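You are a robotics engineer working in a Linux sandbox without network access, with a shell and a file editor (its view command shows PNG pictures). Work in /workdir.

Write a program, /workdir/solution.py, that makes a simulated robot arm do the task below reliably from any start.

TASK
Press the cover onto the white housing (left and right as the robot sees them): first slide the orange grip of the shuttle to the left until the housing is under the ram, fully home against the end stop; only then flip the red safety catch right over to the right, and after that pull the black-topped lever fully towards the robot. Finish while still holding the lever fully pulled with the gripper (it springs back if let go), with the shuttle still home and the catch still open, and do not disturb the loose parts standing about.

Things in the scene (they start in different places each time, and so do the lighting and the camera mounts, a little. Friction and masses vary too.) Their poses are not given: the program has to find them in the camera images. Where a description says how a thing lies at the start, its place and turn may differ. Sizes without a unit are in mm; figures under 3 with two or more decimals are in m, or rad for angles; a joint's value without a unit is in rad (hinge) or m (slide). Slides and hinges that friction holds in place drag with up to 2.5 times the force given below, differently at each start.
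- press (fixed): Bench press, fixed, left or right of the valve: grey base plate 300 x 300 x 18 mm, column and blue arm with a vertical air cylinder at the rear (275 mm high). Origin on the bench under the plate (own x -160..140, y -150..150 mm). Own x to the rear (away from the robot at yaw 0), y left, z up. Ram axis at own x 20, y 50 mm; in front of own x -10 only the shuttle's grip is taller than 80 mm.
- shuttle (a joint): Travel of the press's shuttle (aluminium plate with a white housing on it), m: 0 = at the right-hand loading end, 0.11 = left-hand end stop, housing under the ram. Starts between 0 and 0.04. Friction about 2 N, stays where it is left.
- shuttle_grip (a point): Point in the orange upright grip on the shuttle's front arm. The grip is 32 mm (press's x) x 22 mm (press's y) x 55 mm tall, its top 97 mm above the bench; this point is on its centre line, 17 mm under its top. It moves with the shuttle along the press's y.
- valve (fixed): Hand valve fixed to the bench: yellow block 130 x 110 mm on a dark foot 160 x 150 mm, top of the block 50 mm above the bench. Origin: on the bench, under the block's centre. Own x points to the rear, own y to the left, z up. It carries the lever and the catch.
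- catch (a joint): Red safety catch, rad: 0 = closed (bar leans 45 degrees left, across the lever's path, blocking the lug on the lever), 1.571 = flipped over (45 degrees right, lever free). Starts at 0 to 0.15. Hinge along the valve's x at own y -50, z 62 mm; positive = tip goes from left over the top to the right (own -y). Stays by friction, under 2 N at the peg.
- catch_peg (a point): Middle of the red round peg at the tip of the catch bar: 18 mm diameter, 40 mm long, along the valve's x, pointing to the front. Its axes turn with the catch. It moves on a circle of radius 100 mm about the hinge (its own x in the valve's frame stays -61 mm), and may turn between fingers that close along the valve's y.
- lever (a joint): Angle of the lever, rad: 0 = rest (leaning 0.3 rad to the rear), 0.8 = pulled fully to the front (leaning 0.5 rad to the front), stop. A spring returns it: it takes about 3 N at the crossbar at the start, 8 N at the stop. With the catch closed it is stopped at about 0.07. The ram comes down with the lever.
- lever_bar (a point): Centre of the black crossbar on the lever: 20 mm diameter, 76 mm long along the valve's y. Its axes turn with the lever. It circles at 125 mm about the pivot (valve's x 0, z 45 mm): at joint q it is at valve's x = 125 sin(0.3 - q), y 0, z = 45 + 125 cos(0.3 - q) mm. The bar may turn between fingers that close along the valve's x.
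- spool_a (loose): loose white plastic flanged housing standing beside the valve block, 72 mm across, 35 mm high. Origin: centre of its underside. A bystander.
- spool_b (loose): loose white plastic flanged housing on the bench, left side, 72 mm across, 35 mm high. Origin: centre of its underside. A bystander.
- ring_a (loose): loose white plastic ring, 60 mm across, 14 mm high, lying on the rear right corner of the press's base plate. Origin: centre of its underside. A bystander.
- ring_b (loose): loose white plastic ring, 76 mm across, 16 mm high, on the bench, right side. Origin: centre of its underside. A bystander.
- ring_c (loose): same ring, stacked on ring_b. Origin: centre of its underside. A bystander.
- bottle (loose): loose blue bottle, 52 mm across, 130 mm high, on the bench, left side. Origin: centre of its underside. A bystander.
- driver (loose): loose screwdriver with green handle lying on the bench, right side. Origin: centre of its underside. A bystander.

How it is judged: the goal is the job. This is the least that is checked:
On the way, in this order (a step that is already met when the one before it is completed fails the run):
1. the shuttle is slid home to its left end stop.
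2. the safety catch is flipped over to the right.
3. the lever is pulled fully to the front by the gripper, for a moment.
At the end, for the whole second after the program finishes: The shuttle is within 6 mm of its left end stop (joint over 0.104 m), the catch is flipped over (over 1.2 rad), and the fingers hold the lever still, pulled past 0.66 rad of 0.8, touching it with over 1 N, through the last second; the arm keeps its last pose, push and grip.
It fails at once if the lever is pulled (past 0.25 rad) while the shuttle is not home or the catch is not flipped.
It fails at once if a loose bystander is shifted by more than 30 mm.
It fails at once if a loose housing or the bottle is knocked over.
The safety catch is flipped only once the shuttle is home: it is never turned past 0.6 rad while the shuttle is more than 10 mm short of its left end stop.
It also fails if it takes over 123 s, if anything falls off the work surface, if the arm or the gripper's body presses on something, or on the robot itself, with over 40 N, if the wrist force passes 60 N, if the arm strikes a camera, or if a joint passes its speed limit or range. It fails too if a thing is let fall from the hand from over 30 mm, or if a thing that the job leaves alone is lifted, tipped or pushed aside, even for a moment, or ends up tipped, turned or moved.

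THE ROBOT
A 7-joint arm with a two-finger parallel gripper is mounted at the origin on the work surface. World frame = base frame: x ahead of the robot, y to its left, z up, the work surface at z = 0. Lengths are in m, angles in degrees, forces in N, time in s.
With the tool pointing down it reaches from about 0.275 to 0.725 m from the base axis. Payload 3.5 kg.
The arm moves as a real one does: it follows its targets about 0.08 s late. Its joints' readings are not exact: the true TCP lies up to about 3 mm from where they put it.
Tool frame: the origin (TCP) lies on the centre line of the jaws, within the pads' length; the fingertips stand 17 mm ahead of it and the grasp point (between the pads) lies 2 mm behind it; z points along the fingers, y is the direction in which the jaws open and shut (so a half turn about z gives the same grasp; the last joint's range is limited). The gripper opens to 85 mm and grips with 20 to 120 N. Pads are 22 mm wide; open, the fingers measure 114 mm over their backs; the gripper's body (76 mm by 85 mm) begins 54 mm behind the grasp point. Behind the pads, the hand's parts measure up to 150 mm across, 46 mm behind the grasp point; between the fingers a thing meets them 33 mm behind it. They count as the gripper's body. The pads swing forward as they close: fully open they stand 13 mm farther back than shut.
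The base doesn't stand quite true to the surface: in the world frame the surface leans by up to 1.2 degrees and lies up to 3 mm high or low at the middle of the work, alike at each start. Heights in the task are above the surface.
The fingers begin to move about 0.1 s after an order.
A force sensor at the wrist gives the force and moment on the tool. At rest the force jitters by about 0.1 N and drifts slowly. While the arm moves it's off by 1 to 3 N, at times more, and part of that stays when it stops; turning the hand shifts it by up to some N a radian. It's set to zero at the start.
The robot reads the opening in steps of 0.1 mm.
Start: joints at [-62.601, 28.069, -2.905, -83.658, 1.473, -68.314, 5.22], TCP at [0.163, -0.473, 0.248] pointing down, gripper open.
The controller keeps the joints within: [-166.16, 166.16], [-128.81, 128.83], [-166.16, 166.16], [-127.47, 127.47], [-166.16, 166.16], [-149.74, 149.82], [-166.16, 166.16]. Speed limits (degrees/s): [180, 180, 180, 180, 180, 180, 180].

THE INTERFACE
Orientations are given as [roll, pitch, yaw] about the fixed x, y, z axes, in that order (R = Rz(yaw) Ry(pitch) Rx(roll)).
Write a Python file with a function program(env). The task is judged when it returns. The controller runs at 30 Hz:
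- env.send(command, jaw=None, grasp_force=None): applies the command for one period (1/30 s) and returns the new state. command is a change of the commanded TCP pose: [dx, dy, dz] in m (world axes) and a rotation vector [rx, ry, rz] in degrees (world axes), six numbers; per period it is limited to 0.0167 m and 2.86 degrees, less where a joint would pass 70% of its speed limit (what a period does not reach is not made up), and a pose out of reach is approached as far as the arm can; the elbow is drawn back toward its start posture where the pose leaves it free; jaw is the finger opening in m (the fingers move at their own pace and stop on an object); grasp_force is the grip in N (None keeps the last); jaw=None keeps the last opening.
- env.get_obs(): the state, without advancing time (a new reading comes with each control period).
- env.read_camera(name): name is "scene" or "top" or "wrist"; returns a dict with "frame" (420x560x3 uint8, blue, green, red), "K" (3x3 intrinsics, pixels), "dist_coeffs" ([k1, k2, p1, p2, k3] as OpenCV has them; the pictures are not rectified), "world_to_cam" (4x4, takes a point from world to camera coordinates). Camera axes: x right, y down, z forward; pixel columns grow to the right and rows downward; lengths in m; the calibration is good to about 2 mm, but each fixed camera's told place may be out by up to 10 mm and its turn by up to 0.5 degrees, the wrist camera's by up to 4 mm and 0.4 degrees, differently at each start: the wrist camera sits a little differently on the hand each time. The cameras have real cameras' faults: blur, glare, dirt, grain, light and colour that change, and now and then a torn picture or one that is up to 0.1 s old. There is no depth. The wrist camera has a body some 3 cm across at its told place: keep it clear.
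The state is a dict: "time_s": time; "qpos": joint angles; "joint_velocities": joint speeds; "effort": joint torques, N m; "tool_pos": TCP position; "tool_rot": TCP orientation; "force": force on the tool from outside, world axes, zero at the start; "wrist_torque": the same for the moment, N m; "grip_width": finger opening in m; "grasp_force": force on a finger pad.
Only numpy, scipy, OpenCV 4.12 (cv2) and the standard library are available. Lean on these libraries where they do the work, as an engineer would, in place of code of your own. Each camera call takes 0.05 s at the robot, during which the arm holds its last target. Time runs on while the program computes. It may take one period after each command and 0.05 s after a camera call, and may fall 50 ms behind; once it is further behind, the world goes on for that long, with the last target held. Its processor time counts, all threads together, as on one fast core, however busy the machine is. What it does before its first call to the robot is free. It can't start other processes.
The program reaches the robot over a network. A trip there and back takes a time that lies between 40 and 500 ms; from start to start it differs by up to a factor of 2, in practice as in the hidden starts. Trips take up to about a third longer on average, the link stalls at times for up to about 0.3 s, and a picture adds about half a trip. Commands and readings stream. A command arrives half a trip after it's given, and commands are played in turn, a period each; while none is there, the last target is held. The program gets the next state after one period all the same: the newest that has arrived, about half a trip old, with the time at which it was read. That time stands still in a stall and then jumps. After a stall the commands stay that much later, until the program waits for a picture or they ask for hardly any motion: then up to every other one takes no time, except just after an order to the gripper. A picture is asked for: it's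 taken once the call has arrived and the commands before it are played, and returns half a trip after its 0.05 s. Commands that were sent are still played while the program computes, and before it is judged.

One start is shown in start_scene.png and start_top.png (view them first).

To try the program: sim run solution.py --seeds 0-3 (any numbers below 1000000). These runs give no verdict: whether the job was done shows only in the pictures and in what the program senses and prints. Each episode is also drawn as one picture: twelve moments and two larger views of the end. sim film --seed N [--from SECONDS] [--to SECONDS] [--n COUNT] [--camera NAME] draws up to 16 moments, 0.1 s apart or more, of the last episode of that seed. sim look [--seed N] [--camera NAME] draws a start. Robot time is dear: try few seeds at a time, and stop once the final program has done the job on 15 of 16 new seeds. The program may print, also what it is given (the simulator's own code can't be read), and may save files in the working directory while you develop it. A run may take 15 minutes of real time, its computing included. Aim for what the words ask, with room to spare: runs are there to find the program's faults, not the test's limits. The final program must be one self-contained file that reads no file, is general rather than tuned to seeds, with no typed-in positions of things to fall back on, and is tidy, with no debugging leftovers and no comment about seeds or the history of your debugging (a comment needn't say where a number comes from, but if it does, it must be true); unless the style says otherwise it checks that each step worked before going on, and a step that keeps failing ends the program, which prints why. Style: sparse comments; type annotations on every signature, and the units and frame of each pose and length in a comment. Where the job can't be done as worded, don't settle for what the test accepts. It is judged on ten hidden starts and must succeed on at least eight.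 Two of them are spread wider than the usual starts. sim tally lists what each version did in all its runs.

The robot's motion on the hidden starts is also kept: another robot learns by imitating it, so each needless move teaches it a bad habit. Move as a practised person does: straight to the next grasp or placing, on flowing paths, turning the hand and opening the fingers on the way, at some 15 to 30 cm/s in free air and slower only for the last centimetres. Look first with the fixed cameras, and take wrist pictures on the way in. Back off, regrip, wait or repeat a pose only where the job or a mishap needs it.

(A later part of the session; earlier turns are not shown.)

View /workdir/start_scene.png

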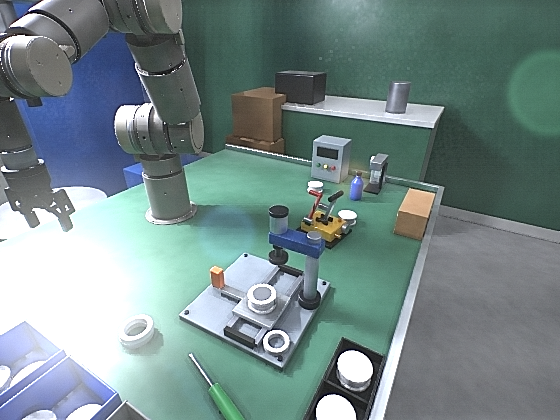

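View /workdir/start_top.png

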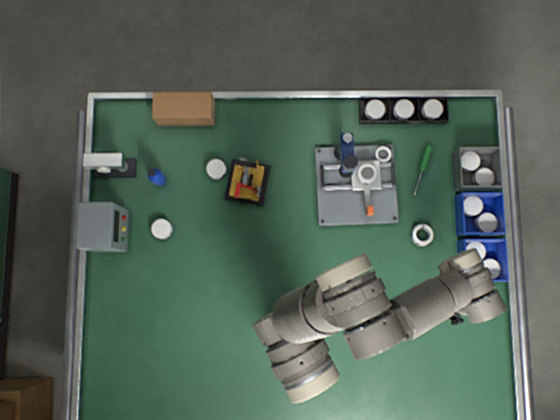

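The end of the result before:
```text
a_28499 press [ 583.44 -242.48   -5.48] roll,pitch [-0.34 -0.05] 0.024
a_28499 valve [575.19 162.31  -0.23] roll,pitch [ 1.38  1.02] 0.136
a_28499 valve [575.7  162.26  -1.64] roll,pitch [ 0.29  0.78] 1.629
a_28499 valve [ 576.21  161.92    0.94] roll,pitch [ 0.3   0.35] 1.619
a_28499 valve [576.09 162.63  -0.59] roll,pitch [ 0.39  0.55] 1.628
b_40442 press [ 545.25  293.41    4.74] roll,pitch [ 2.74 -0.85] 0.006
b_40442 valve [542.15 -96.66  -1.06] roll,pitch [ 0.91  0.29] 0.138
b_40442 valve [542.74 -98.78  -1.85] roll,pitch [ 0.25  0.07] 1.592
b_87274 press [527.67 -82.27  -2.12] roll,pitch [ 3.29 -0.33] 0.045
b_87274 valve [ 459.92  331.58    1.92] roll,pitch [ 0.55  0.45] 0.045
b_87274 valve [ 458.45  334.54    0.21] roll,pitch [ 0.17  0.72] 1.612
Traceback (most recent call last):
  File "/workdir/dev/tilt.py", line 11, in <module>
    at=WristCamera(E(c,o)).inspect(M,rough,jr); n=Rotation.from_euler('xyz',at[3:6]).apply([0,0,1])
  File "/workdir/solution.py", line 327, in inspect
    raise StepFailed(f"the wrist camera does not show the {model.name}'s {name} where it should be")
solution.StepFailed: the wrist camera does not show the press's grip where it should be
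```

```bash
cd /workdir; cat > dev/v.py <<'E'
from load import *; from solution import *; from util import *
np.set_printoptions(suppress=True,linewidth=200,precision=2,sign=' ')
ims=[];z=[]
for f,m,c,o,rough,jr in views():
    if m!='press': continue
    pic=Picture(c,2.5); WristCamera(None).finger_offset(pic,o)
    at=pic.search(PRESS,[rough],.04); at=pic.search(PRESS,[np.r_[at[:6],v] for v in np.linspace(0,.11,32)]); at,su=pic.refine(PRESS,at,WRIST_SPREAD,(7,4,3)); print(f,su)
    im=und(c,2); draw(pic,im,PRESS,at,2); ims.append(im[:560,100:1060])
    u,v=pic.project(PRESS.place(at,GRIP[None],True))[0].astype(int); im=und(c,8); draw(pic,im,PRESS,at,8); z.append(im[8*v-240:8*v+240,8*u-240:8*u+240])
sheet(ims+[np.pad(np.hstack(z[:2]),((0,80),(0,0),(0,0))),np.pad(np.hstack(z[2:4]),((0,80),(0,0),(0,0)))],2,'m.png')
E
python3 dev/v.py
```

View /workdir/m.png

```text
a_28499 {'cylinder': np.float64(0.0), 'arm': np.float64(0.0), 'grip': np.float64(0.5555555555555556), 'plate': np.float64(0.9040404040404041)}
b_40442 {'cylinder': np.float64(0.0), 'arm': np.float64(0.0), 'grip': np.float64(0.7027027027027027), 'plate': np.float64(0.8872549019607843)}
b_87274 {'cylinder': np.float64(0.0), 'arm': np.float64(0.0), 'grip': np.float64(0.7567567567567568), 'plate': np.float64(0.6262626262626263)}
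b_97044 {'cylinder': np.float64(0.0), 'arm': np.float64(0.0), 'grip': np.float64(0.5135135135135135), 'plate': np.float64(0.8793969849246231)}
```

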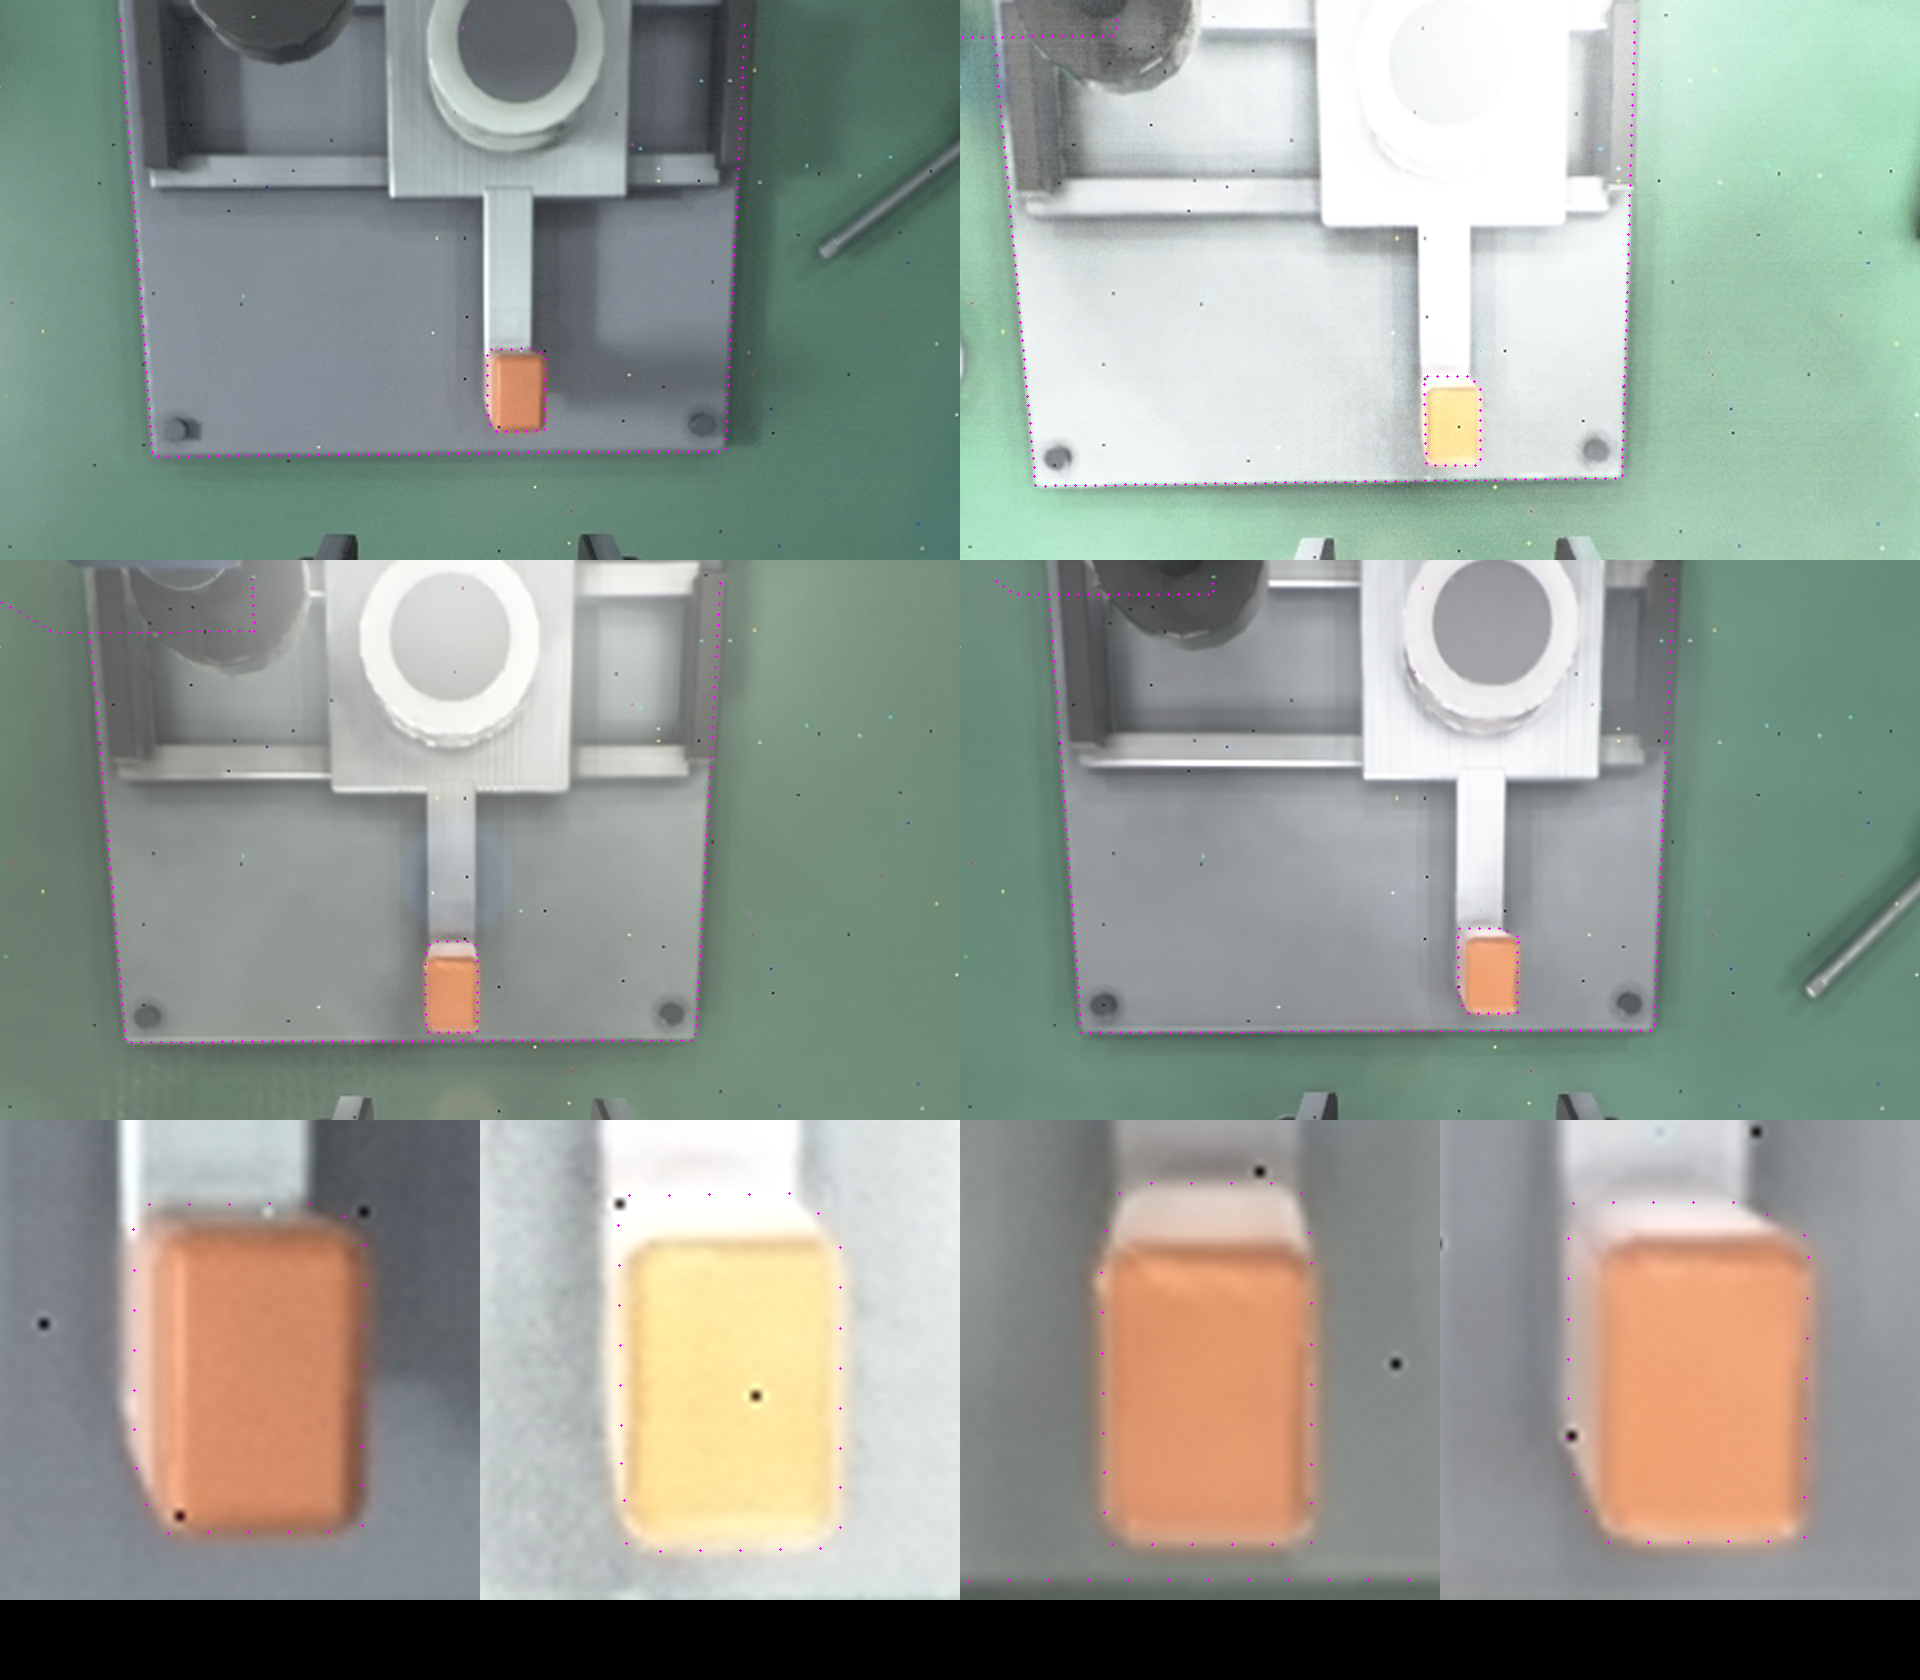

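```bash
cd /workdir; cat > solution.py <<'E'
"""Slide the shuttle home, flip the safety catch, then pull the lever and hold it.

The top camera finds press and valve by their outlines. A wrist picture above each handle refines
that, relative to the fingers in the same picture. Each handle is gripped and carried along its
joint. The wrist force confirms the stops of shuttle and lever; a picture confirms the catch.
"""
from __future__ import annotations

import itertools
from typing import Any, Callable, NamedTuple

import cv2
import numpy as np
from scipy.interpolate import BPoly, make_interp_spline
from scipy.ndimage import gaussian_filter1d
from scipy.optimize import least_squares
from scipy.spatial.transform import Rotation

Array = np.ndarray
Span = tuple[float, float]

TRIES = 3
PERIOD = 1 / 30  # s
RAMP = 0.45  # s to gather or shed speed
TRAVEL_SPEED, APPROACH_SPEED, STROKE_SPEED, CREEP_SPEED = 0.28, 0.18, 0.12, 0.008  # m/s
TURN_RATE = np.radians(75)  # rad/s
VIEW_HEIGHT = 0.225  # m, TCP above the bench for wrist pictures and travel
INNER_RADIUS = 0.38  # m from the base axis, kept clear while travelling
JAW_OPEN = 0.050  # m
GRIP_FORCE, BUMP_FORCE = 20.0, 40.0  # N
STOP_TOLERANCE = 0.006  # m between a stop as seen and as felt
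CATCH_OPEN = 1.45  # rad, the least that counts as flipped over
BENCH_LEAN = np.radians((0.7, 0.45))  # rad about world x and y, averaged from wrist pictures
FULL_STEP, LEAST_SLOPE = 20.0, 2.0  # Lab units: a clear colour step, the faintest edge per pixel

# A placement is [x, y, z (m, world), turns about world x, y and own z (rad), joint (m or rad)].
# A spread is how far each of these is expected to lie from its guess.
YAW, JOINT = 5, 6
TOP_SPREAD = np.array([0.02, 0.02, 0.001, 0.001, 0.001, 0.05, 0.01])
WRIST_SPREAD = np.array([0.02, 0.02, 0.005, 0.002, 0.002, 0.05, 0.05])
HAND_SPREAD = np.array([0.003, 0.003, 0.0005, 0.0005, 0.0005, 0.0005, 1.0])


class StepFailed(Exception):
    """A step did not work; the message says why."""


def retry(what: str, step: Callable[[], None]) -> None:
    """Run a step until it works, giving up after a few tries."""
    for attempt in range(1, TRIES + 1):
        try:
            return step()
        except StepFailed as why:
            print(f"{what}, try {attempt}: {why}")
    raise StepFailed(f"{what} failed {TRIES} times")


# ---------------------------------------------------------------- shapes

def box(x: Span, y: Span, z: Span) -> Array:
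    """Corners of a box from its extent along each axis (m, owner's frame)."""
    return np.array(list(itertools.product(x, y, z)))


def rod(centre: Array, axis: int, radius: float, ends: Span) -> Array:
    """Rim points of a cylinder along one axis, its ends measured from centre (m, owner's frame)."""
    rims = [(end, radius * np.cos(a), radius * np.sin(a))
            for end in ends for a in np.linspace(0, 2 * np.pi, 24, endpoint=False)]
    return centre + np.roll(rims, axis, axis=1)


def attitude(at: Array) -> Rotation:
    """Orientation (world) of a placement."""
    return Rotation.from_euler("XYZ", at[3:6])


# m, joints at zero: GRIP in the press's frame, the others in the valve's
GRIP = np.array([-0.120, -0.060, 0.080])
CATCH_HINGE = np.array([-0.061, -0.050, 0.062])
PEG = CATCH_HINGE + 0.100 * np.array([0, np.sqrt(0.5), np.sqrt(0.5)])
LEVER_PIVOT = np.array([0, 0, 0.045])
CROSSBAR = LEVER_PIVOT + 0.125 * np.array([np.sin(0.3), 0, np.cos(0.3)])


def slide_shuttle(points: Array, travel: float) -> Array:
    """Points of the shuttle (m, press's frame) after its travel (m)."""
    return points + (0, travel, 0)


def turn_catch(points: Array, angle: float) -> Array:
    """Points of the catch (m, valve's frame) after its turn (rad)."""
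    return CATCH_HINGE + Rotation.from_rotvec((angle, 0, 0)).apply(points - CATCH_HINGE)


def turn_lever(points: Array, angle: float) -> Array:
    """Points of the lever (m, valve's frame) after its turn (rad)."""
    return LEVER_PIVOT + Rotation.from_rotvec((0, -angle, 0)).apply(points - LEVER_PIVOT)


class Part(NamedTuple):
    """A convex body, and the Lab direction in which its colour stands out."""
    corners: Array  # m, owner's frame, joint at zero
    tint: tuple[float, float, float] | None = None  # None: it only hides what lies behind it
    moves: bool = False


class Model(NamedTuple):
    name: str
    parts: dict[str, Part]  # each hides those after it
    key_parts: tuple[str, ...]  # a wrist picture must show these
    joint: Callable[[Array, float], Array] | None = None
    joint_range: Span = (0, 0)  # m or rad

    def place(self, at: Array, points: Array, moves: Array | bool = False) -> Array:
        """Points (m, own frame, joint at zero) in the world (m) under the placement `at`."""
        if np.any(moves):
            points = np.where(np.reshape(moves, (-1, 1)), self.joint(points, at[JOINT]), points)
        return attitude(at).apply(points) + at[:3]


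PRESS = Model("press", {
    "cylinder": Part(rod(np.array([0.020, 0.050, 0]), 2, 0.028, (0.225, 0.275))),
    "arm": Part(box((-0.005, 0.140), (0.025, 0.075), (0.195, 0.225)), (0, 0, -1)),
    "grip": Part(GRIP + box((-0.0155, 0.0155), (-0.0107, 0.0107), (0.014, 0.016)), (0, 0.7, 0.7), True),
    "left stop": Part(box((-0.030, 0.070), (0.105, 0.135), (0.018, 0.050))),
    "right stop": Part(box((-0.030, 0.070), (-0.148, -0.120), (0.018, 0.050))),
    "plate": Part(box((-0.160, 0.140), (-0.150, 0.150), (0, 0.018)), (0, 2, -0.5)),
}, ("grip", "plate"), slide_shuttle, (0, 0.110))
VALVE = Model("valve", {
    "crossbar": Part(rod(CROSSBAR, 1, 0.010, (-0.0375, 0.0375)), (-0.4, 0, -0.3)),
    "peg": Part(rod(PEG, 0, 0.0088, (-0.020, 0.029)), (0, 1, 0), True),
    "block": Part(box((-0.065, 0.065), (-0.055, 0.055), (0.010, 0.050)), (0, 0, 1)),
    "foot": Part(box((-0.080, 0.080), (-0.075, 0.075), (0, 0.010)), (-0.2, 1.5, -0.4)),
}, ("peg", "block"), turn_catch, (0, 1.6))
HAND = Model("hand", {  # tool frame, jaws at JAW_OPEN
    "palm": Part(box((-0.038, 0.038), (-0.075, 0.075), (-0.070, -0.056))),
    "link a": Part(box((0.000, 0.016), (0.031, 0.075), (-0.050, 0.006))),
    "link b": Part(box((0.000, 0.016), (-0.075, -0.031), (-0.050, 0.006))),
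    "pad a": Part(box((-0.0105, 0.0085), (0.0251, 0.032), (-0.020, 0.012)), (-0.5, 1, 0)),
    "pad b": Part(box((-0.0105, 0.0085), (-0.032, -0.0251), (-0.020, 0.012)), (-0.5, 1, 0)),
}, ("pad a", "pad b"))


class Control(NamedTuple):
    """A handle that is carried along its joint."""
    name: str
    fixture: Model
    handle: Array  # where the TCP holds it: m, fixture's frame, joint at zero
    joint: Callable[[Array, float], Array]
    stop: float  # joint value, m or rad
    radius: float  # m of handle travel per unit of the joint
    width: float  # m between the pads
    hand_yaw: float = 0.0  # rad, fixture's frame
    overrun: float = 0.0  # m the stroke is aimed past the stop, as the arm yields to the load

    def track(self, at: Array, value: float) -> Array:
        """The handle (m, world) at a joint value (m or rad)."""
        return self.fixture.place(at, self.joint(self.handle, value))

    def start(self, at: Array) -> float:
        """The joint value (m or rad) as seen; the lever is not tracked, its spring keeps it at zero."""
        return float(np.clip(at[JOINT], 0, self.stop)) if self.joint is self.fixture.joint else 0.0


# The peg is held towards its free end and the crossbar beside its stem, so the fingertips stay clear.
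SHUTTLE = Control("shuttle", PRESS, GRIP, slide_shuttle, stop=0.110, radius=1.0, width=0.022, overrun=0.0005)
CATCH = Control("catch", VALVE, PEG - (0.004, 0, 0), turn_catch, stop=1.571, radius=0.100, width=0.018)
LEVER = Control("lever", VALVE, CROSSBAR - (0, 0.023, 0), turn_lever, stop=0.8, radius=0.125, width=0.020,
                hand_yaw=-np.pi / 2, overrun=0.010)


# ---------------------------------------------------------------- seeing

class Outline(NamedTuple):
    """Samples along the visible silhouettes of a model's parts."""
    points: Array  # m, model's frame, joint at zero
    moves: Array
    normals: Array  # outward in the picture
    tints: Array
    names: Array


def pick(image: Array, pixels: Array) -> Array:
    """Image values at the nearest pixels inside the frame."""
    columns = np.clip(pixels[..., 0] + 0.5, 0, image.shape[1] - 1).astype(int)
    rows = np.clip(pixels[..., 1] + 0.5, 0, image.shape[0] - 1).astype(int)
    return image[rows, columns]


class Picture:
    """A rectified Lab picture in which models are fitted; `blur` (pixels) sets the scale of detail."""

    def __init__(self, shot: dict[str, Any], blur: float) -> None:
        self.intrinsics = np.array(shot["K"], float)
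        self.world_to_cam = np.array(shot["world_to_cam"], float)  # m
        self.blur = blur
        frame = cv2.undistort(cv2.medianBlur(shot["frame"], 3), self.intrinsics, np.array(shot["dist_coeffs"], float))
        self.lab = cv2.cvtColor(frame, cv2.COLOR_BGR2Lab).astype(np.float32)
        smooth = cv2.GaussianBlur(self.lab, (0, 0), blur)
        self.steps = np.dstack([cv2.Sobel(smooth, -1, *order, scale=2.5 * blur / 8) for order in ((1, 0), (0, 1))])
        self.hidden = np.ones(frame.shape[:2], np.uint8)
        self.hidden[8:-8, 8:-8] = 0

    def project(self, points: Array) -> Array:
        """Pixels of points (m, world)."""
        rays = (points @ self.world_to_cam[:3, :3].T + self.world_to_cam[:3, 3]) @ self.intrinsics.T
        return rays[..., :2] / rays[..., 2:]

    def spots(self, part: Part, size: float) -> Array:
        """Where (m, world) blobs of the part's colour and of this size (pixels) lie, strongest first."""
        tinted = self.lab @ np.float32(part.tint)
        blobs = cv2.GaussianBlur(tinted, (0, 0), size) - cv2.GaussianBlur(tinted, (0, 0), 2.5 * size)
        rows, columns = np.nonzero(blobs == cv2.dilate(blobs, np.ones((25, 25))))
        pixels = np.c_[columns, rows, np.ones(len(rows))][np.argsort(-blobs[rows, columns])]
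        pose = np.linalg.inv(self.world_to_cam)  # camera in the world, m
        rays = pixels @ np.linalg.inv(self.intrinsics).T @ pose[:3, :3].T
        return pose[:3, 3] + rays * (part.corners[:, 2].mean() - pose[2, 3]) / rays[:, 2:]

    def outline(self, model: Model, at: Array, spacing: float) -> tuple[Outline, Array]:
        """The model's silhouettes, sampled every `spacing` pixels, and the mask of all it hides."""
        hidden, found = self.hidden.copy(), []
        for name, part in model.parts.items():
            pixels = self.project(model.place(at, part.corners, part.moves))
            hull = cv2.convexHull(pixels.astype(np.float32), returnPoints=False).ravel()
            if part.tint is not None:
                loop = np.r_[hull, hull[0]]
                sides = np.diff(pixels[loop], axis=0)
                lengths = np.linalg.norm(sides, axis=1)
                along = np.interp(np.arange(spacing / 2, lengths.sum(), spacing),
                                  np.r_[0, np.cumsum(lengths)], np.arange(len(loop)))
                side, share = along.astype(int), along[:, None] % 1
                points = (1 - share) * part.corners[loop[side]] + share * part.corners[loop[side + 1]]
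                normals = sides[side, ::-1] * (1, -1) / lengths[side, None]
                seen = pick(hidden, self.project(model.place(at, points, part.moves))) == 0
                found.append((points[seen], np.full(seen.sum(), part.moves), normals[seen],
                              np.tile(part.tint, (seen.sum(), 1)), np.full(seen.sum(), name)))
            cv2.fillConvexPoly(hidden, pixels[hull].round().astype(np.int32), 1)
        edge = Outline(*map(np.concatenate, zip(*found)))
        if not len(edge.points):
            raise StepFailed(f"the {model.name} is out of view")
        return edge, hidden

    def search(self, model: Model, guesses: list[Array], reach: float = 0.0, step: float = 0.004) -> Array:
        """The best of the guessed placements, each tried on a grid of shifts (m, world x and y)."""
        ticks = np.arange(-reach, reach + step / 2, step)
        shifts = np.array(list(itertools.product(ticks, ticks)))
        best_score, best = -np.inf, guesses[0]
        for at in guesses:
            edge, _ = self.outline(model, at, 3 * self.blur)
            points = model.place(at, edge.points, edge.moves)
            pixels = self.project(points)
            drift = np.array([self.project(points + step * axis) - pixels for axis in np.eye(3)[:2]]) / step
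            inward = -(edge.normals[:, :, None] * edge.tints[:, None, :]).reshape(-1, 6).astype(np.float32)
            steps = np.einsum("snc,nc->sn", pick(self.steps, pixels + np.tensordot(shifts, drift, 1)), inward)
            _, part, counts = np.unique(edge.names, return_inverse=True, return_counts=True)
            weights = counts[part] ** -0.5
            scores = np.tanh(steps / FULL_STEP) @ weights / weights.sum()
            if scores.max() > best_score:
                best_score, best = scores.max(), at + np.r_[shifts[scores.argmax()], np.zeros(5)]
        return best

    def edges(self, pixels: Array, edge: Outline, radius: int) -> tuple[Array, Array]:
        """Pixel and slope of the steepest fall of its tint within `radius` pixels of each sample."""
        offsets = np.arange(-radius - 2, radius + 2.1, 0.5)
        across = pixels[:, None] + offsets[:, None] * edge.normals[:, None]
        tangents = edge.normals[:, None, ::-1] * (1, -1)
        strip = np.mean([cv2.remap(self.lab, np.float32(across + aside * tangents), None, cv2.INTER_LINEAR)
                         for aside in (-1.5, 0, 1.5)], axis=0)
        profile = np.einsum("nkc,nc->nk", strip, edge.tints)
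        fall = -2 * gaussian_filter1d(profile, 2, axis=1, order=1, mode="nearest")
        peak = fall[:, 4:-4].argmax(axis=1) + 4
        before, top, after = (fall[np.arange(len(fall)), peak + k] for k in (-1, 0, 1))
        crest = (top > before) & (top >= after)
        offset = offsets[peak] + 0.25 * (before - after) / np.where(crest, before - 2 * top + after, np.inf)
        return pixels + offset[:, None] * edge.normals, np.where(crest, top, 0)

    def refine(self, model: Model, guess: Array, spread: Array,
               radii: tuple[int, ...]) -> tuple[Array, dict[str, float]]:
        """The placement that best fits the edges, and the share of each part's outline that agrees."""
        def gaps(change: Array) -> Array:
            pixels = self.project(model.place(guess + change * spread, edge.points, edge.moves))
            return np.sum((pixels - found) * edge.normals, axis=1)

        def residuals(change: Array) -> Array:
            gap = gaps(change)
            return np.r_[np.clip(slope / LEAST_SLOPE - 0.5, 0, 1) * gap / np.hypot(1, gap / (0.4 * radius)), change]

        change, at = np.zeros(len(guess)), guess
        for radius in radii:
            edge, _ = self.outline(model, at, 1.5 * self.blur)
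            found, slope = self.edges(self.project(model.place(at, edge.points, edge.moves)), edge, radius)
            change = least_squares(residuals, change, method="lm", xtol=1e-3, ftol=1e-3).x
            at = guess + change * spread
        agrees = (np.abs(gaps(change)) < 2) & (slope > LEAST_SLOPE)
        return at, {name: agrees[edge.names == name].sum() / max(np.sum(edge.names == name), 1)
                    for name in model.parts}


def find_from_above(picture: Picture, model: Model, marker: str, size: float, joint: float) -> Array:
    """Placement of a fixture, sought around blobs (size in pixels) of its marker part's colour."""
    part = model.parts[marker]
    spots = [spot for spot in picture.spots(part, size) if 0.3 < spot[0] < 0.95 and abs(spot[1]) < 0.55][:3]
    centre = part.corners.mean(axis=0)  # m, fixture's frame
    guesses = [np.r_[(spot - Rotation.from_euler("z", yaw).apply(centre))[:2], 0, BENCH_LEAN, yaw, joint]
               for spot in spots for yaw in np.radians(np.arange(-50, 51, 5))]
    if guesses:
        at, support = picture.refine(model, picture.search(model, guesses, 0.030, 0.005), TOP_SPREAD, (3, 2))
        if support[model.key_parts[-1]] > 0.65:
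            return at
    raise StepFailed(f"the top camera does not show the {model.name}")


class WristCamera:
    """Places fixtures relative to the fingers, which cancels the error of the camera's mount."""

    def __init__(self, env: Any) -> None:
        self.env = env
        self.finger_offsets: list[Array] = []  # m, tool frame: fingers as seen minus as told

    def inspect(self, model: Model, rough: Array) -> Array:
        """Fine placement of a fixture from a new picture."""
        picture = Picture(self.env.read_camera("wrist"), 2.5)
        offset = self.finger_offset(picture, self.env.get_obs())
        at = picture.search(model, [rough + turn * np.eye(7)[YAW] for turn in np.radians((-3, 0, 3))], 0.040)
        at = picture.search(model, [np.r_[at[:JOINT], value] for value in np.linspace(*model.joint_range, 32)])
        at, support = picture.refine(model, at, WRIST_SPREAD, (7, 4, 3))
        for name in model.key_parts:
            if support[name] < 0.45:
                raise StepFailed(f"the wrist camera does not show the {model.name}'s {name}")
        return at - np.r_[offset, np.zeros(4)]

    def finger_offset(self, picture: Picture, state: dict[str, Any]) -> Array:
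        """How far (m, world) the fingers appear from their told place; also masks the hand out."""
        tool = Rotation.from_euler("xyz", state["tool_rot"], degrees=True)
        told = np.r_[state["tool_pos"], tool.as_euler("XYZ"), 0]
        at, support = picture.refine(HAND, picture.search(HAND, [told], 0.007, 0.001), HAND_SPREAD, (4, 3))
        picture.hidden = picture.outline(HAND, at, picture.blur)[1]
        if min(support[name] for name in HAND.key_parts) > 0.45:
            self.finger_offsets.append(tool.inv().apply(at[:3] - told[:3]))
        return tool.apply(np.median(self.finger_offsets or [np.zeros(3)], axis=0))


# ---------------------------------------------------------------- moving

def curve(*controls: Array) -> Array:
    """Points along the Bezier curve with these control points (m, world)."""
    return BPoly(np.array(controls)[:, None], (0, 1))(np.linspace(0, 1, 80))


class Arm:
    """Streams smooth motions and keeps track of the commanded TCP pose (m, world)."""

    def __init__(self, env: Any) -> None:
        self.env = env
        self.jaw_order: dict[str, float] = {}
        self.set_jaw(JAW_OPEN)
        self.synchronise()

    def synchronise(self) -> None:
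        """Take pose and force bias from the arm as it stands free and at rest."""
        self.state = self.env.get_obs()
        self.position = np.array(self.state["tool_pos"], float)
        self.rotation = Rotation.from_euler("xyz", self.state["tool_rot"], degrees=True)
        self.force_bias = np.array(self.state["force"], float)

    def force(self) -> Array:
        """Outside force on the tool (N, world)."""
        return self.state["force"] - self.force_bias

    def set_jaw(self, opening: float) -> None:
        """Order a finger opening (m) along with the next command."""
        self.jaw_order = {"jaw": opening, "grasp_force": GRIP_FORCE}

    def send(self, position: Array, rotation: Rotation) -> None:
        """Command a TCP pose (m, world) for one period."""
        change = np.r_[position - self.position, (rotation * self.rotation.inv()).as_rotvec(degrees=True)]
        self.state = self.env.send(change, **self.jaw_order)
        self.position, self.rotation, self.jaw_order = position, rotation, {}

    def hold(self, seconds: float) -> None:
        for _ in range(round(seconds / PERIOD)):
            self.send(self.position, self.rotation)

    def follow(self, path: Array, speed: float, rotation: Rotation, turn_span: Span = (0, 1),
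               close: bool = False, force_limit: float = BUMP_FORCE) -> None:
        """Run along a path (m, world) at a speed (m/s), turning over a share of its length."""
        lengths = np.linalg.norm(np.diff(path, axis=0), axis=1) + 1e-9
        turned = np.interp(np.r_[0, np.cumsum(lengths)] / lengths.sum(), turn_span, (0, 1))
        first = self.rotation
        turn = (rotation * first.inv()).as_rotvec()
        seconds = np.maximum(lengths / speed, np.diff(turned) * np.linalg.norm(turn) / TURN_RATE)
        timeline = make_interp_spline(np.r_[0, np.cumsum(seconds)] / seconds.sum(), np.c_[path, turned], k=1)
        pace = np.convolve(np.ones(int(seconds.sum() / PERIOD) + 1), np.hanning(round(RAMP / PERIOD) + 2)[1:-1])
        samples = timeline(np.cumsum(pace) / pace.sum())
        shares = gaussian_filter1d(samples[:, 3], 2, mode="nearest")
        for index, (sample, share) in enumerate(zip(samples, np.r_[shares[:-1], 1])):
            if close and len(samples) - index == round(0.2 / PERIOD):
                self.set_jaw(0.0)
            self.send(sample[:3], Rotation.from_rotvec(share * turn) * first)
            if np.linalg.norm(self.force()) > force_limit:
                raise StepFailed(f"the hand met {np.linalg.norm(self.force()):.0f} N on its way")

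    def travel(self, goal: Array, rotation: Rotation) -> None:
        """Draw the fingers back along their axis and swing over to goal (m, world) in one motion."""
        back = self.rotation.apply((0, 0, -1))
        rise = max(goal[2] - self.position[2], 0) * back / back[2]
        path = curve(self.position, self.position + rise / 2, self.position + rise, goal)
        radii = np.linalg.norm(path[:, :2], axis=1)
        shortfall = max(min(INNER_RADIUS, radii[0], radii[-1]) - radii.min(), 0)
        bulge = shortfall * np.sin(np.pi * np.linspace(0, 1, len(path)) ** 3)
        path[:, :2] *= (1 + bulge / radii)[:, None]
        # No force limit: the delayed readings may still show the contact that was just left.
        self.follow(path, TRAVEL_SPEED, rotation, (0.15 if rise.any() else 0, 1), force_limit=np.inf)

    def grasp(self, goal: Array, rotation: Rotation, width: float) -> None:
        """Come down on goal (m, world) along the fingers and close on a thing this wide (m)."""
        above = goal + rotation.apply((0, 0, -0.6 * (self.position[2] - goal[2])))
        self.follow(curve(self.position, above, above, goal), APPROACH_SPEED, rotation, (0, 0.6), close=True)
        for _ in range(round(2.5 / PERIOD)):
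            if self.holds(width):
                return
            self.hold(PERIOD)
        raise StepFailed(f"the fingers closed to {1000 * self.state['grip_width']:.1f} mm, not {1000 * width:.0f} mm")

    def holds(self, width: float) -> bool:
        """Whether the fingers press on a thing of this width (m)."""
        return abs(self.state["grip_width"] - width) < 0.004 and self.state["grasp_force"] > GRIP_FORCE / 4

    def release(self) -> None:
        self.set_jaw(JAW_OPEN)
        self.hold(0.17)


# ---------------------------------------------------------------- the job

def hand_rotation(control: Control, at: Array) -> Rotation:
    """Hand orientation (world) for a handle, leaning back towards the robot as far as reach allows.

    The lean keeps the wrist camera away from the ram, and the elbow bent at a far handle.
    """
    radii = [np.linalg.norm(control.track(at, value)[:2]) for value in np.linspace(0, control.stop, 5)]  # m
    lean = np.interp(min(radii), (0.35, 0.42), (0, 10)) + np.interp(max(radii), (0.67, 0.77), (0, 10))  # degrees
    return attitude(at) * Rotation.from_euler("xzy", (np.pi, control.hand_yaw, -np.radians(lean)))


class Job:
    def __init__(self, env: Any) -> None:
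        self.env = env
        self.arm, self.camera = Arm(env), WristCamera(env)
        self.placements: dict[str, Array] = {}
        self.in_view: Control | None = None  # the handle that the hand has just looked at

    def find_fixtures(self) -> None:
        picture = Picture(self.env.read_camera("top"), 1.5)
        self.placements = {PRESS.name: find_from_above(picture, PRESS, "arm", size=5, joint=0.02),
                           VALVE.name: find_from_above(picture, VALVE, "block", size=10, joint=0.07)}

    def look(self, control: Control) -> None:
        """Go onto the line of approach to a handle and refine its fixture's placement from there."""
        def inspect() -> None:
            self.placements[control.fixture.name] = self.camera.inspect(control.fixture, at)

        if self.in_view is control:
            return
        self.in_view = None
        at = self.placements[control.fixture.name]
        rotation = hand_rotation(control, at)
        handle, back = control.track(at, control.start(at)), rotation.apply((0, 0, -1))  # m, world
        self.arm.travel(handle + back * (at[2] + VIEW_HEIGHT - handle[2]) / back[2], rotation)
        self.arm.hold(0.1)
        retry(f"looking at the {control.name}", inspect)
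        self.arm.synchronise()
        self.in_view = control

    def carry(self, control: Control) -> None:
        """Look at a handle, grip it and carry it along its joint to the stop."""
        self.look(control)
        self.in_view = None
        at = self.placements[control.fixture.name]
        # Gripping 1 mm on along the joint lets the handle centre itself away from its first stop.
        start = min(control.start(at) + 0.001 / control.radius, control.stop)
        self.arm.grasp(control.track(at, start), hand_rotation(control, at), control.width)
        values = np.linspace(start, control.stop + control.overrun / control.radius, 80)
        self.arm.follow(np.array([control.track(at, value) for value in values]), STROKE_SPEED, self.arm.rotation)
        if control.joint is control.fixture.joint:
            at[JOINT] = control.stop
        if not self.arm.holds(control.width):
            raise StepFailed("it slipped out of the fingers")

    def feel_stop(self, control: Control, push: float, lead: float) -> None:
        """Creep on until the stop resists with `push` (N).

        Readings come late, so the command stays within `lead` (m) of them, which caps the force.
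        """
        arm, at = self.arm, self.placements[control.fixture.name]
        end = control.track(at, control.stop)  # m, world
        onward = (end - control.track(at, control.stop - 0.001 / control.radius)) / 0.001
        aim = control.overrun  # m past the stop as seen
        for waited in np.arange(0, 5, PERIOD):
            reached = (arm.state["tool_pos"] - end) @ onward  # m past the stop as seen
            if reached > -STOP_TOLERANCE and -arm.force() @ onward > push and arm.holds(control.width):
                return
            if reached < STOP_TOLERANCE and aim - reached < lead * max(waited, 1.0):
                aim += CREEP_SPEED * PERIOD
            arm.send(control.track(at, control.stop + aim / control.radius), arm.rotation)
        raise StepFailed("its stop was not felt where it should be")

    def slide_shuttle_home(self) -> None:
        try:
            self.carry(SHUTTLE)
            self.feel_stop(SHUTTLE, push=9.0, lead=0.0022)
        finally:
            self.arm.release()

    def flip_catch(self) -> None:
        try:
            self.carry(CATCH)
        finally:
            self.arm.release()
        self.look(LEVER)
        angle = self.placements[VALVE.name][JOINT]
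        if angle < CATCH_OPEN:
            raise StepFailed(f"it stands at only {angle:.2f} rad")

    def pull_lever(self) -> None:
        try:
            self.carry(LEVER)
            self.feel_stop(LEVER, push=16.0, lead=0.012)
        except StepFailed:
            self.arm.release()
            raise


def program(env: Any) -> None:
    job = Job(env)
    try:
        retry("finding press and valve", job.find_fixtures)
        retry("sliding the shuttle home", job.slide_shuttle_home)
        retry("flipping the catch", job.flip_catch)
        retry("pulling the lever", job.pull_lever)
        print("done: shuttle home, catch open, lever held at its stop")
    except StepFailed as why:
        print(f"stopped: {why}")
E
cat > dev/ev.py <<'E'
from load import *; from solution import *; from util import *
import time
np.set_printoptions(suppress=True,linewidth=200,precision=1,sign=' ')
V=[v for v in views() if len(sys.argv)<2 or sys.argv[1] in v[0]]
_ref=Picture.refine; SU={}
def ref(s,m,*a): r=_ref(s,m,*a); SU[m.name]=r; SU['pic']=s; return r
Picture.refine=ref
ims=[];hs=[]
for f,m,c,o,rough,jr in V:
    M=PRESS if m=='press' else VALVE; rough=rough.copy(); rough[3:5]=BENCH_LEAN; cam=WristCamera(E(c,o)); t=time.process_time()
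    try: at=cam.inspect(M,rough)
    except StepFailed as w: print(w); at=SU[m][0]
    print(f,m,at[:3]*1000,np.degrees(at[3:6]),'%.3f'%at[6],np.array(cam.finger_offsets)*1000,' '.join('%s %.2f'%(k,v) for n in (m,'hand') for k,v in SU[n][1].items() if (M if n==m else HAND).parts[k].tint and k!='arm'),'%.2f'%(time.process_time()-t))
    im=und(c,1); draw(SU['pic'],im,M,SU[m][0]); ims.append(im[:340,40:540]); im=und(c,3); draw(Picture(c,2.5),im,HAND,SU['hand'][0],3); hs.append(im[760:1100,560:1160])
sheet(ims[-20:],4,'m.png'); sheet(hs[-15:],3,'z.png')
E
python3 dev/ev.py
```

View /workdir/z.png

```text
a_28499 press [ 582.6 -243.7   -5.9] [  0.7   0.3  12.3] 0.027 [[ 0.8 -2.8  0.3]] grip 0.97 plate 1.00 pad a 1.00 pad b 1.00 0.39
a_28499 valve [ 574.7  162.     1.9] [ 0.9  0.5 -5.8] 0.143 [[ 0.6 -1.6  0.2]] crossbar 0.89 peg 0.82 block 0.88 foot 0.76 pad a 1.00 pad b 1.00 0.15
a_28499 valve [ 576.1  162.8    1.6] [ 0.7  0.4 -6. ] 1.606 [[ 0.9 -2.   0.3]] crossbar 0.85 peg 0.90 block 0.83 foot 0.62 pad a 1.00 pad b 0.73 0.14
a_28499 valve [ 576.1  162.9    2. ] [ 0.7  0.4 -5.9] 1.601 [[ 1.  -2.1  0.4]] crossbar 0.89 peg 0.93 block 0.81 foot 0.64 pad a 1.00 pad b 0.82 0.14
a_28499 valve [ 576.2  163.1    1.5] [ 0.7  0.4 -5.9] 1.606 [[ 1.  -1.9  0.3]] crossbar 0.93 peg 0.93 block 0.75 foot 0.53 pad a 1.00 pad b 0.64 0.14
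b_40442 press [ 544.4  295.9    4.1] [ 0.7  0.3 -4. ] 0.001 [[-0.9  2.1 -0. ]] grip 0.97 plate 1.00 pad a 0.83 pad b 0.82 0.13
b_40442 valve [541.  -96.4  -1.1] [  0.9   0.3 -13.5] 0.138 [[-0.2  2.2 -0.1]] crossbar 0.71 peg 0.80 block 0.92 foot 0.82 pad a 1.00 pad b 0.64 0.17
b_40442 valve [542.9 -97.7  -1.8] [  0.5   0.2 -13.2] 1.593 [[-0.   1.7 -0.4]] crossbar 0.88 peg 0.93 block 0.90 foot 0.79 pad a 1.00 pad b 0.58 0.17
b_87274 press [524.2 -80.2  -4.7] [  0.7   0.3  15.6] 0.039 [[-0.8  1.1  0.1]] grip 0.97 plate 0.69 pad a 0.83 pad b 0.82 0.14
b_87274 valve [ 459.   331.7    2.5] [ 0.6  0.4 -0.4] 0.041 [[-0.2  1.9  0.4]] crossbar 0.97 peg 0.94 block 0.90 foot 0.85 pad a 1.00 pad b 1.00 0.15
b_87274 valve [ 458.8  334.5    1.6] [ 0.6  0.5 -0.1] 1.599 [] crossbar 0.81 peg 0.76 block 0.76 foot 0.79 pad a 1.00 pad b 0.36 0.14
b_97044 press [ 644.6 -198.6   -5.8] [ 0.7  0.4  3.2] 0.005 [[ 0.3  1.9  0.5]] grip 1.00 plate 1.00 pad a 0.75 pad b 0.82 0.12
b_97044 valve [ 649.8  209.7    1. ] [ 0.8  0.3 -0.7] 0.110 [[ 0.7  3.3  0.5]] crossbar 0.96 peg 0.91 block 0.90 foot 0.87 pad a 0.83 pad b 0.82 0.14
b_97044 valve [650.7 211.2  -0.7] [ 0.6  0.3 -0.5] 1.608 [[ 0.7  1.9 -0.3]] crossbar 0.96 peg 0.83 block 0.76 foot 0.93 pad a 1.00 pad b 1.00 0.15
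```

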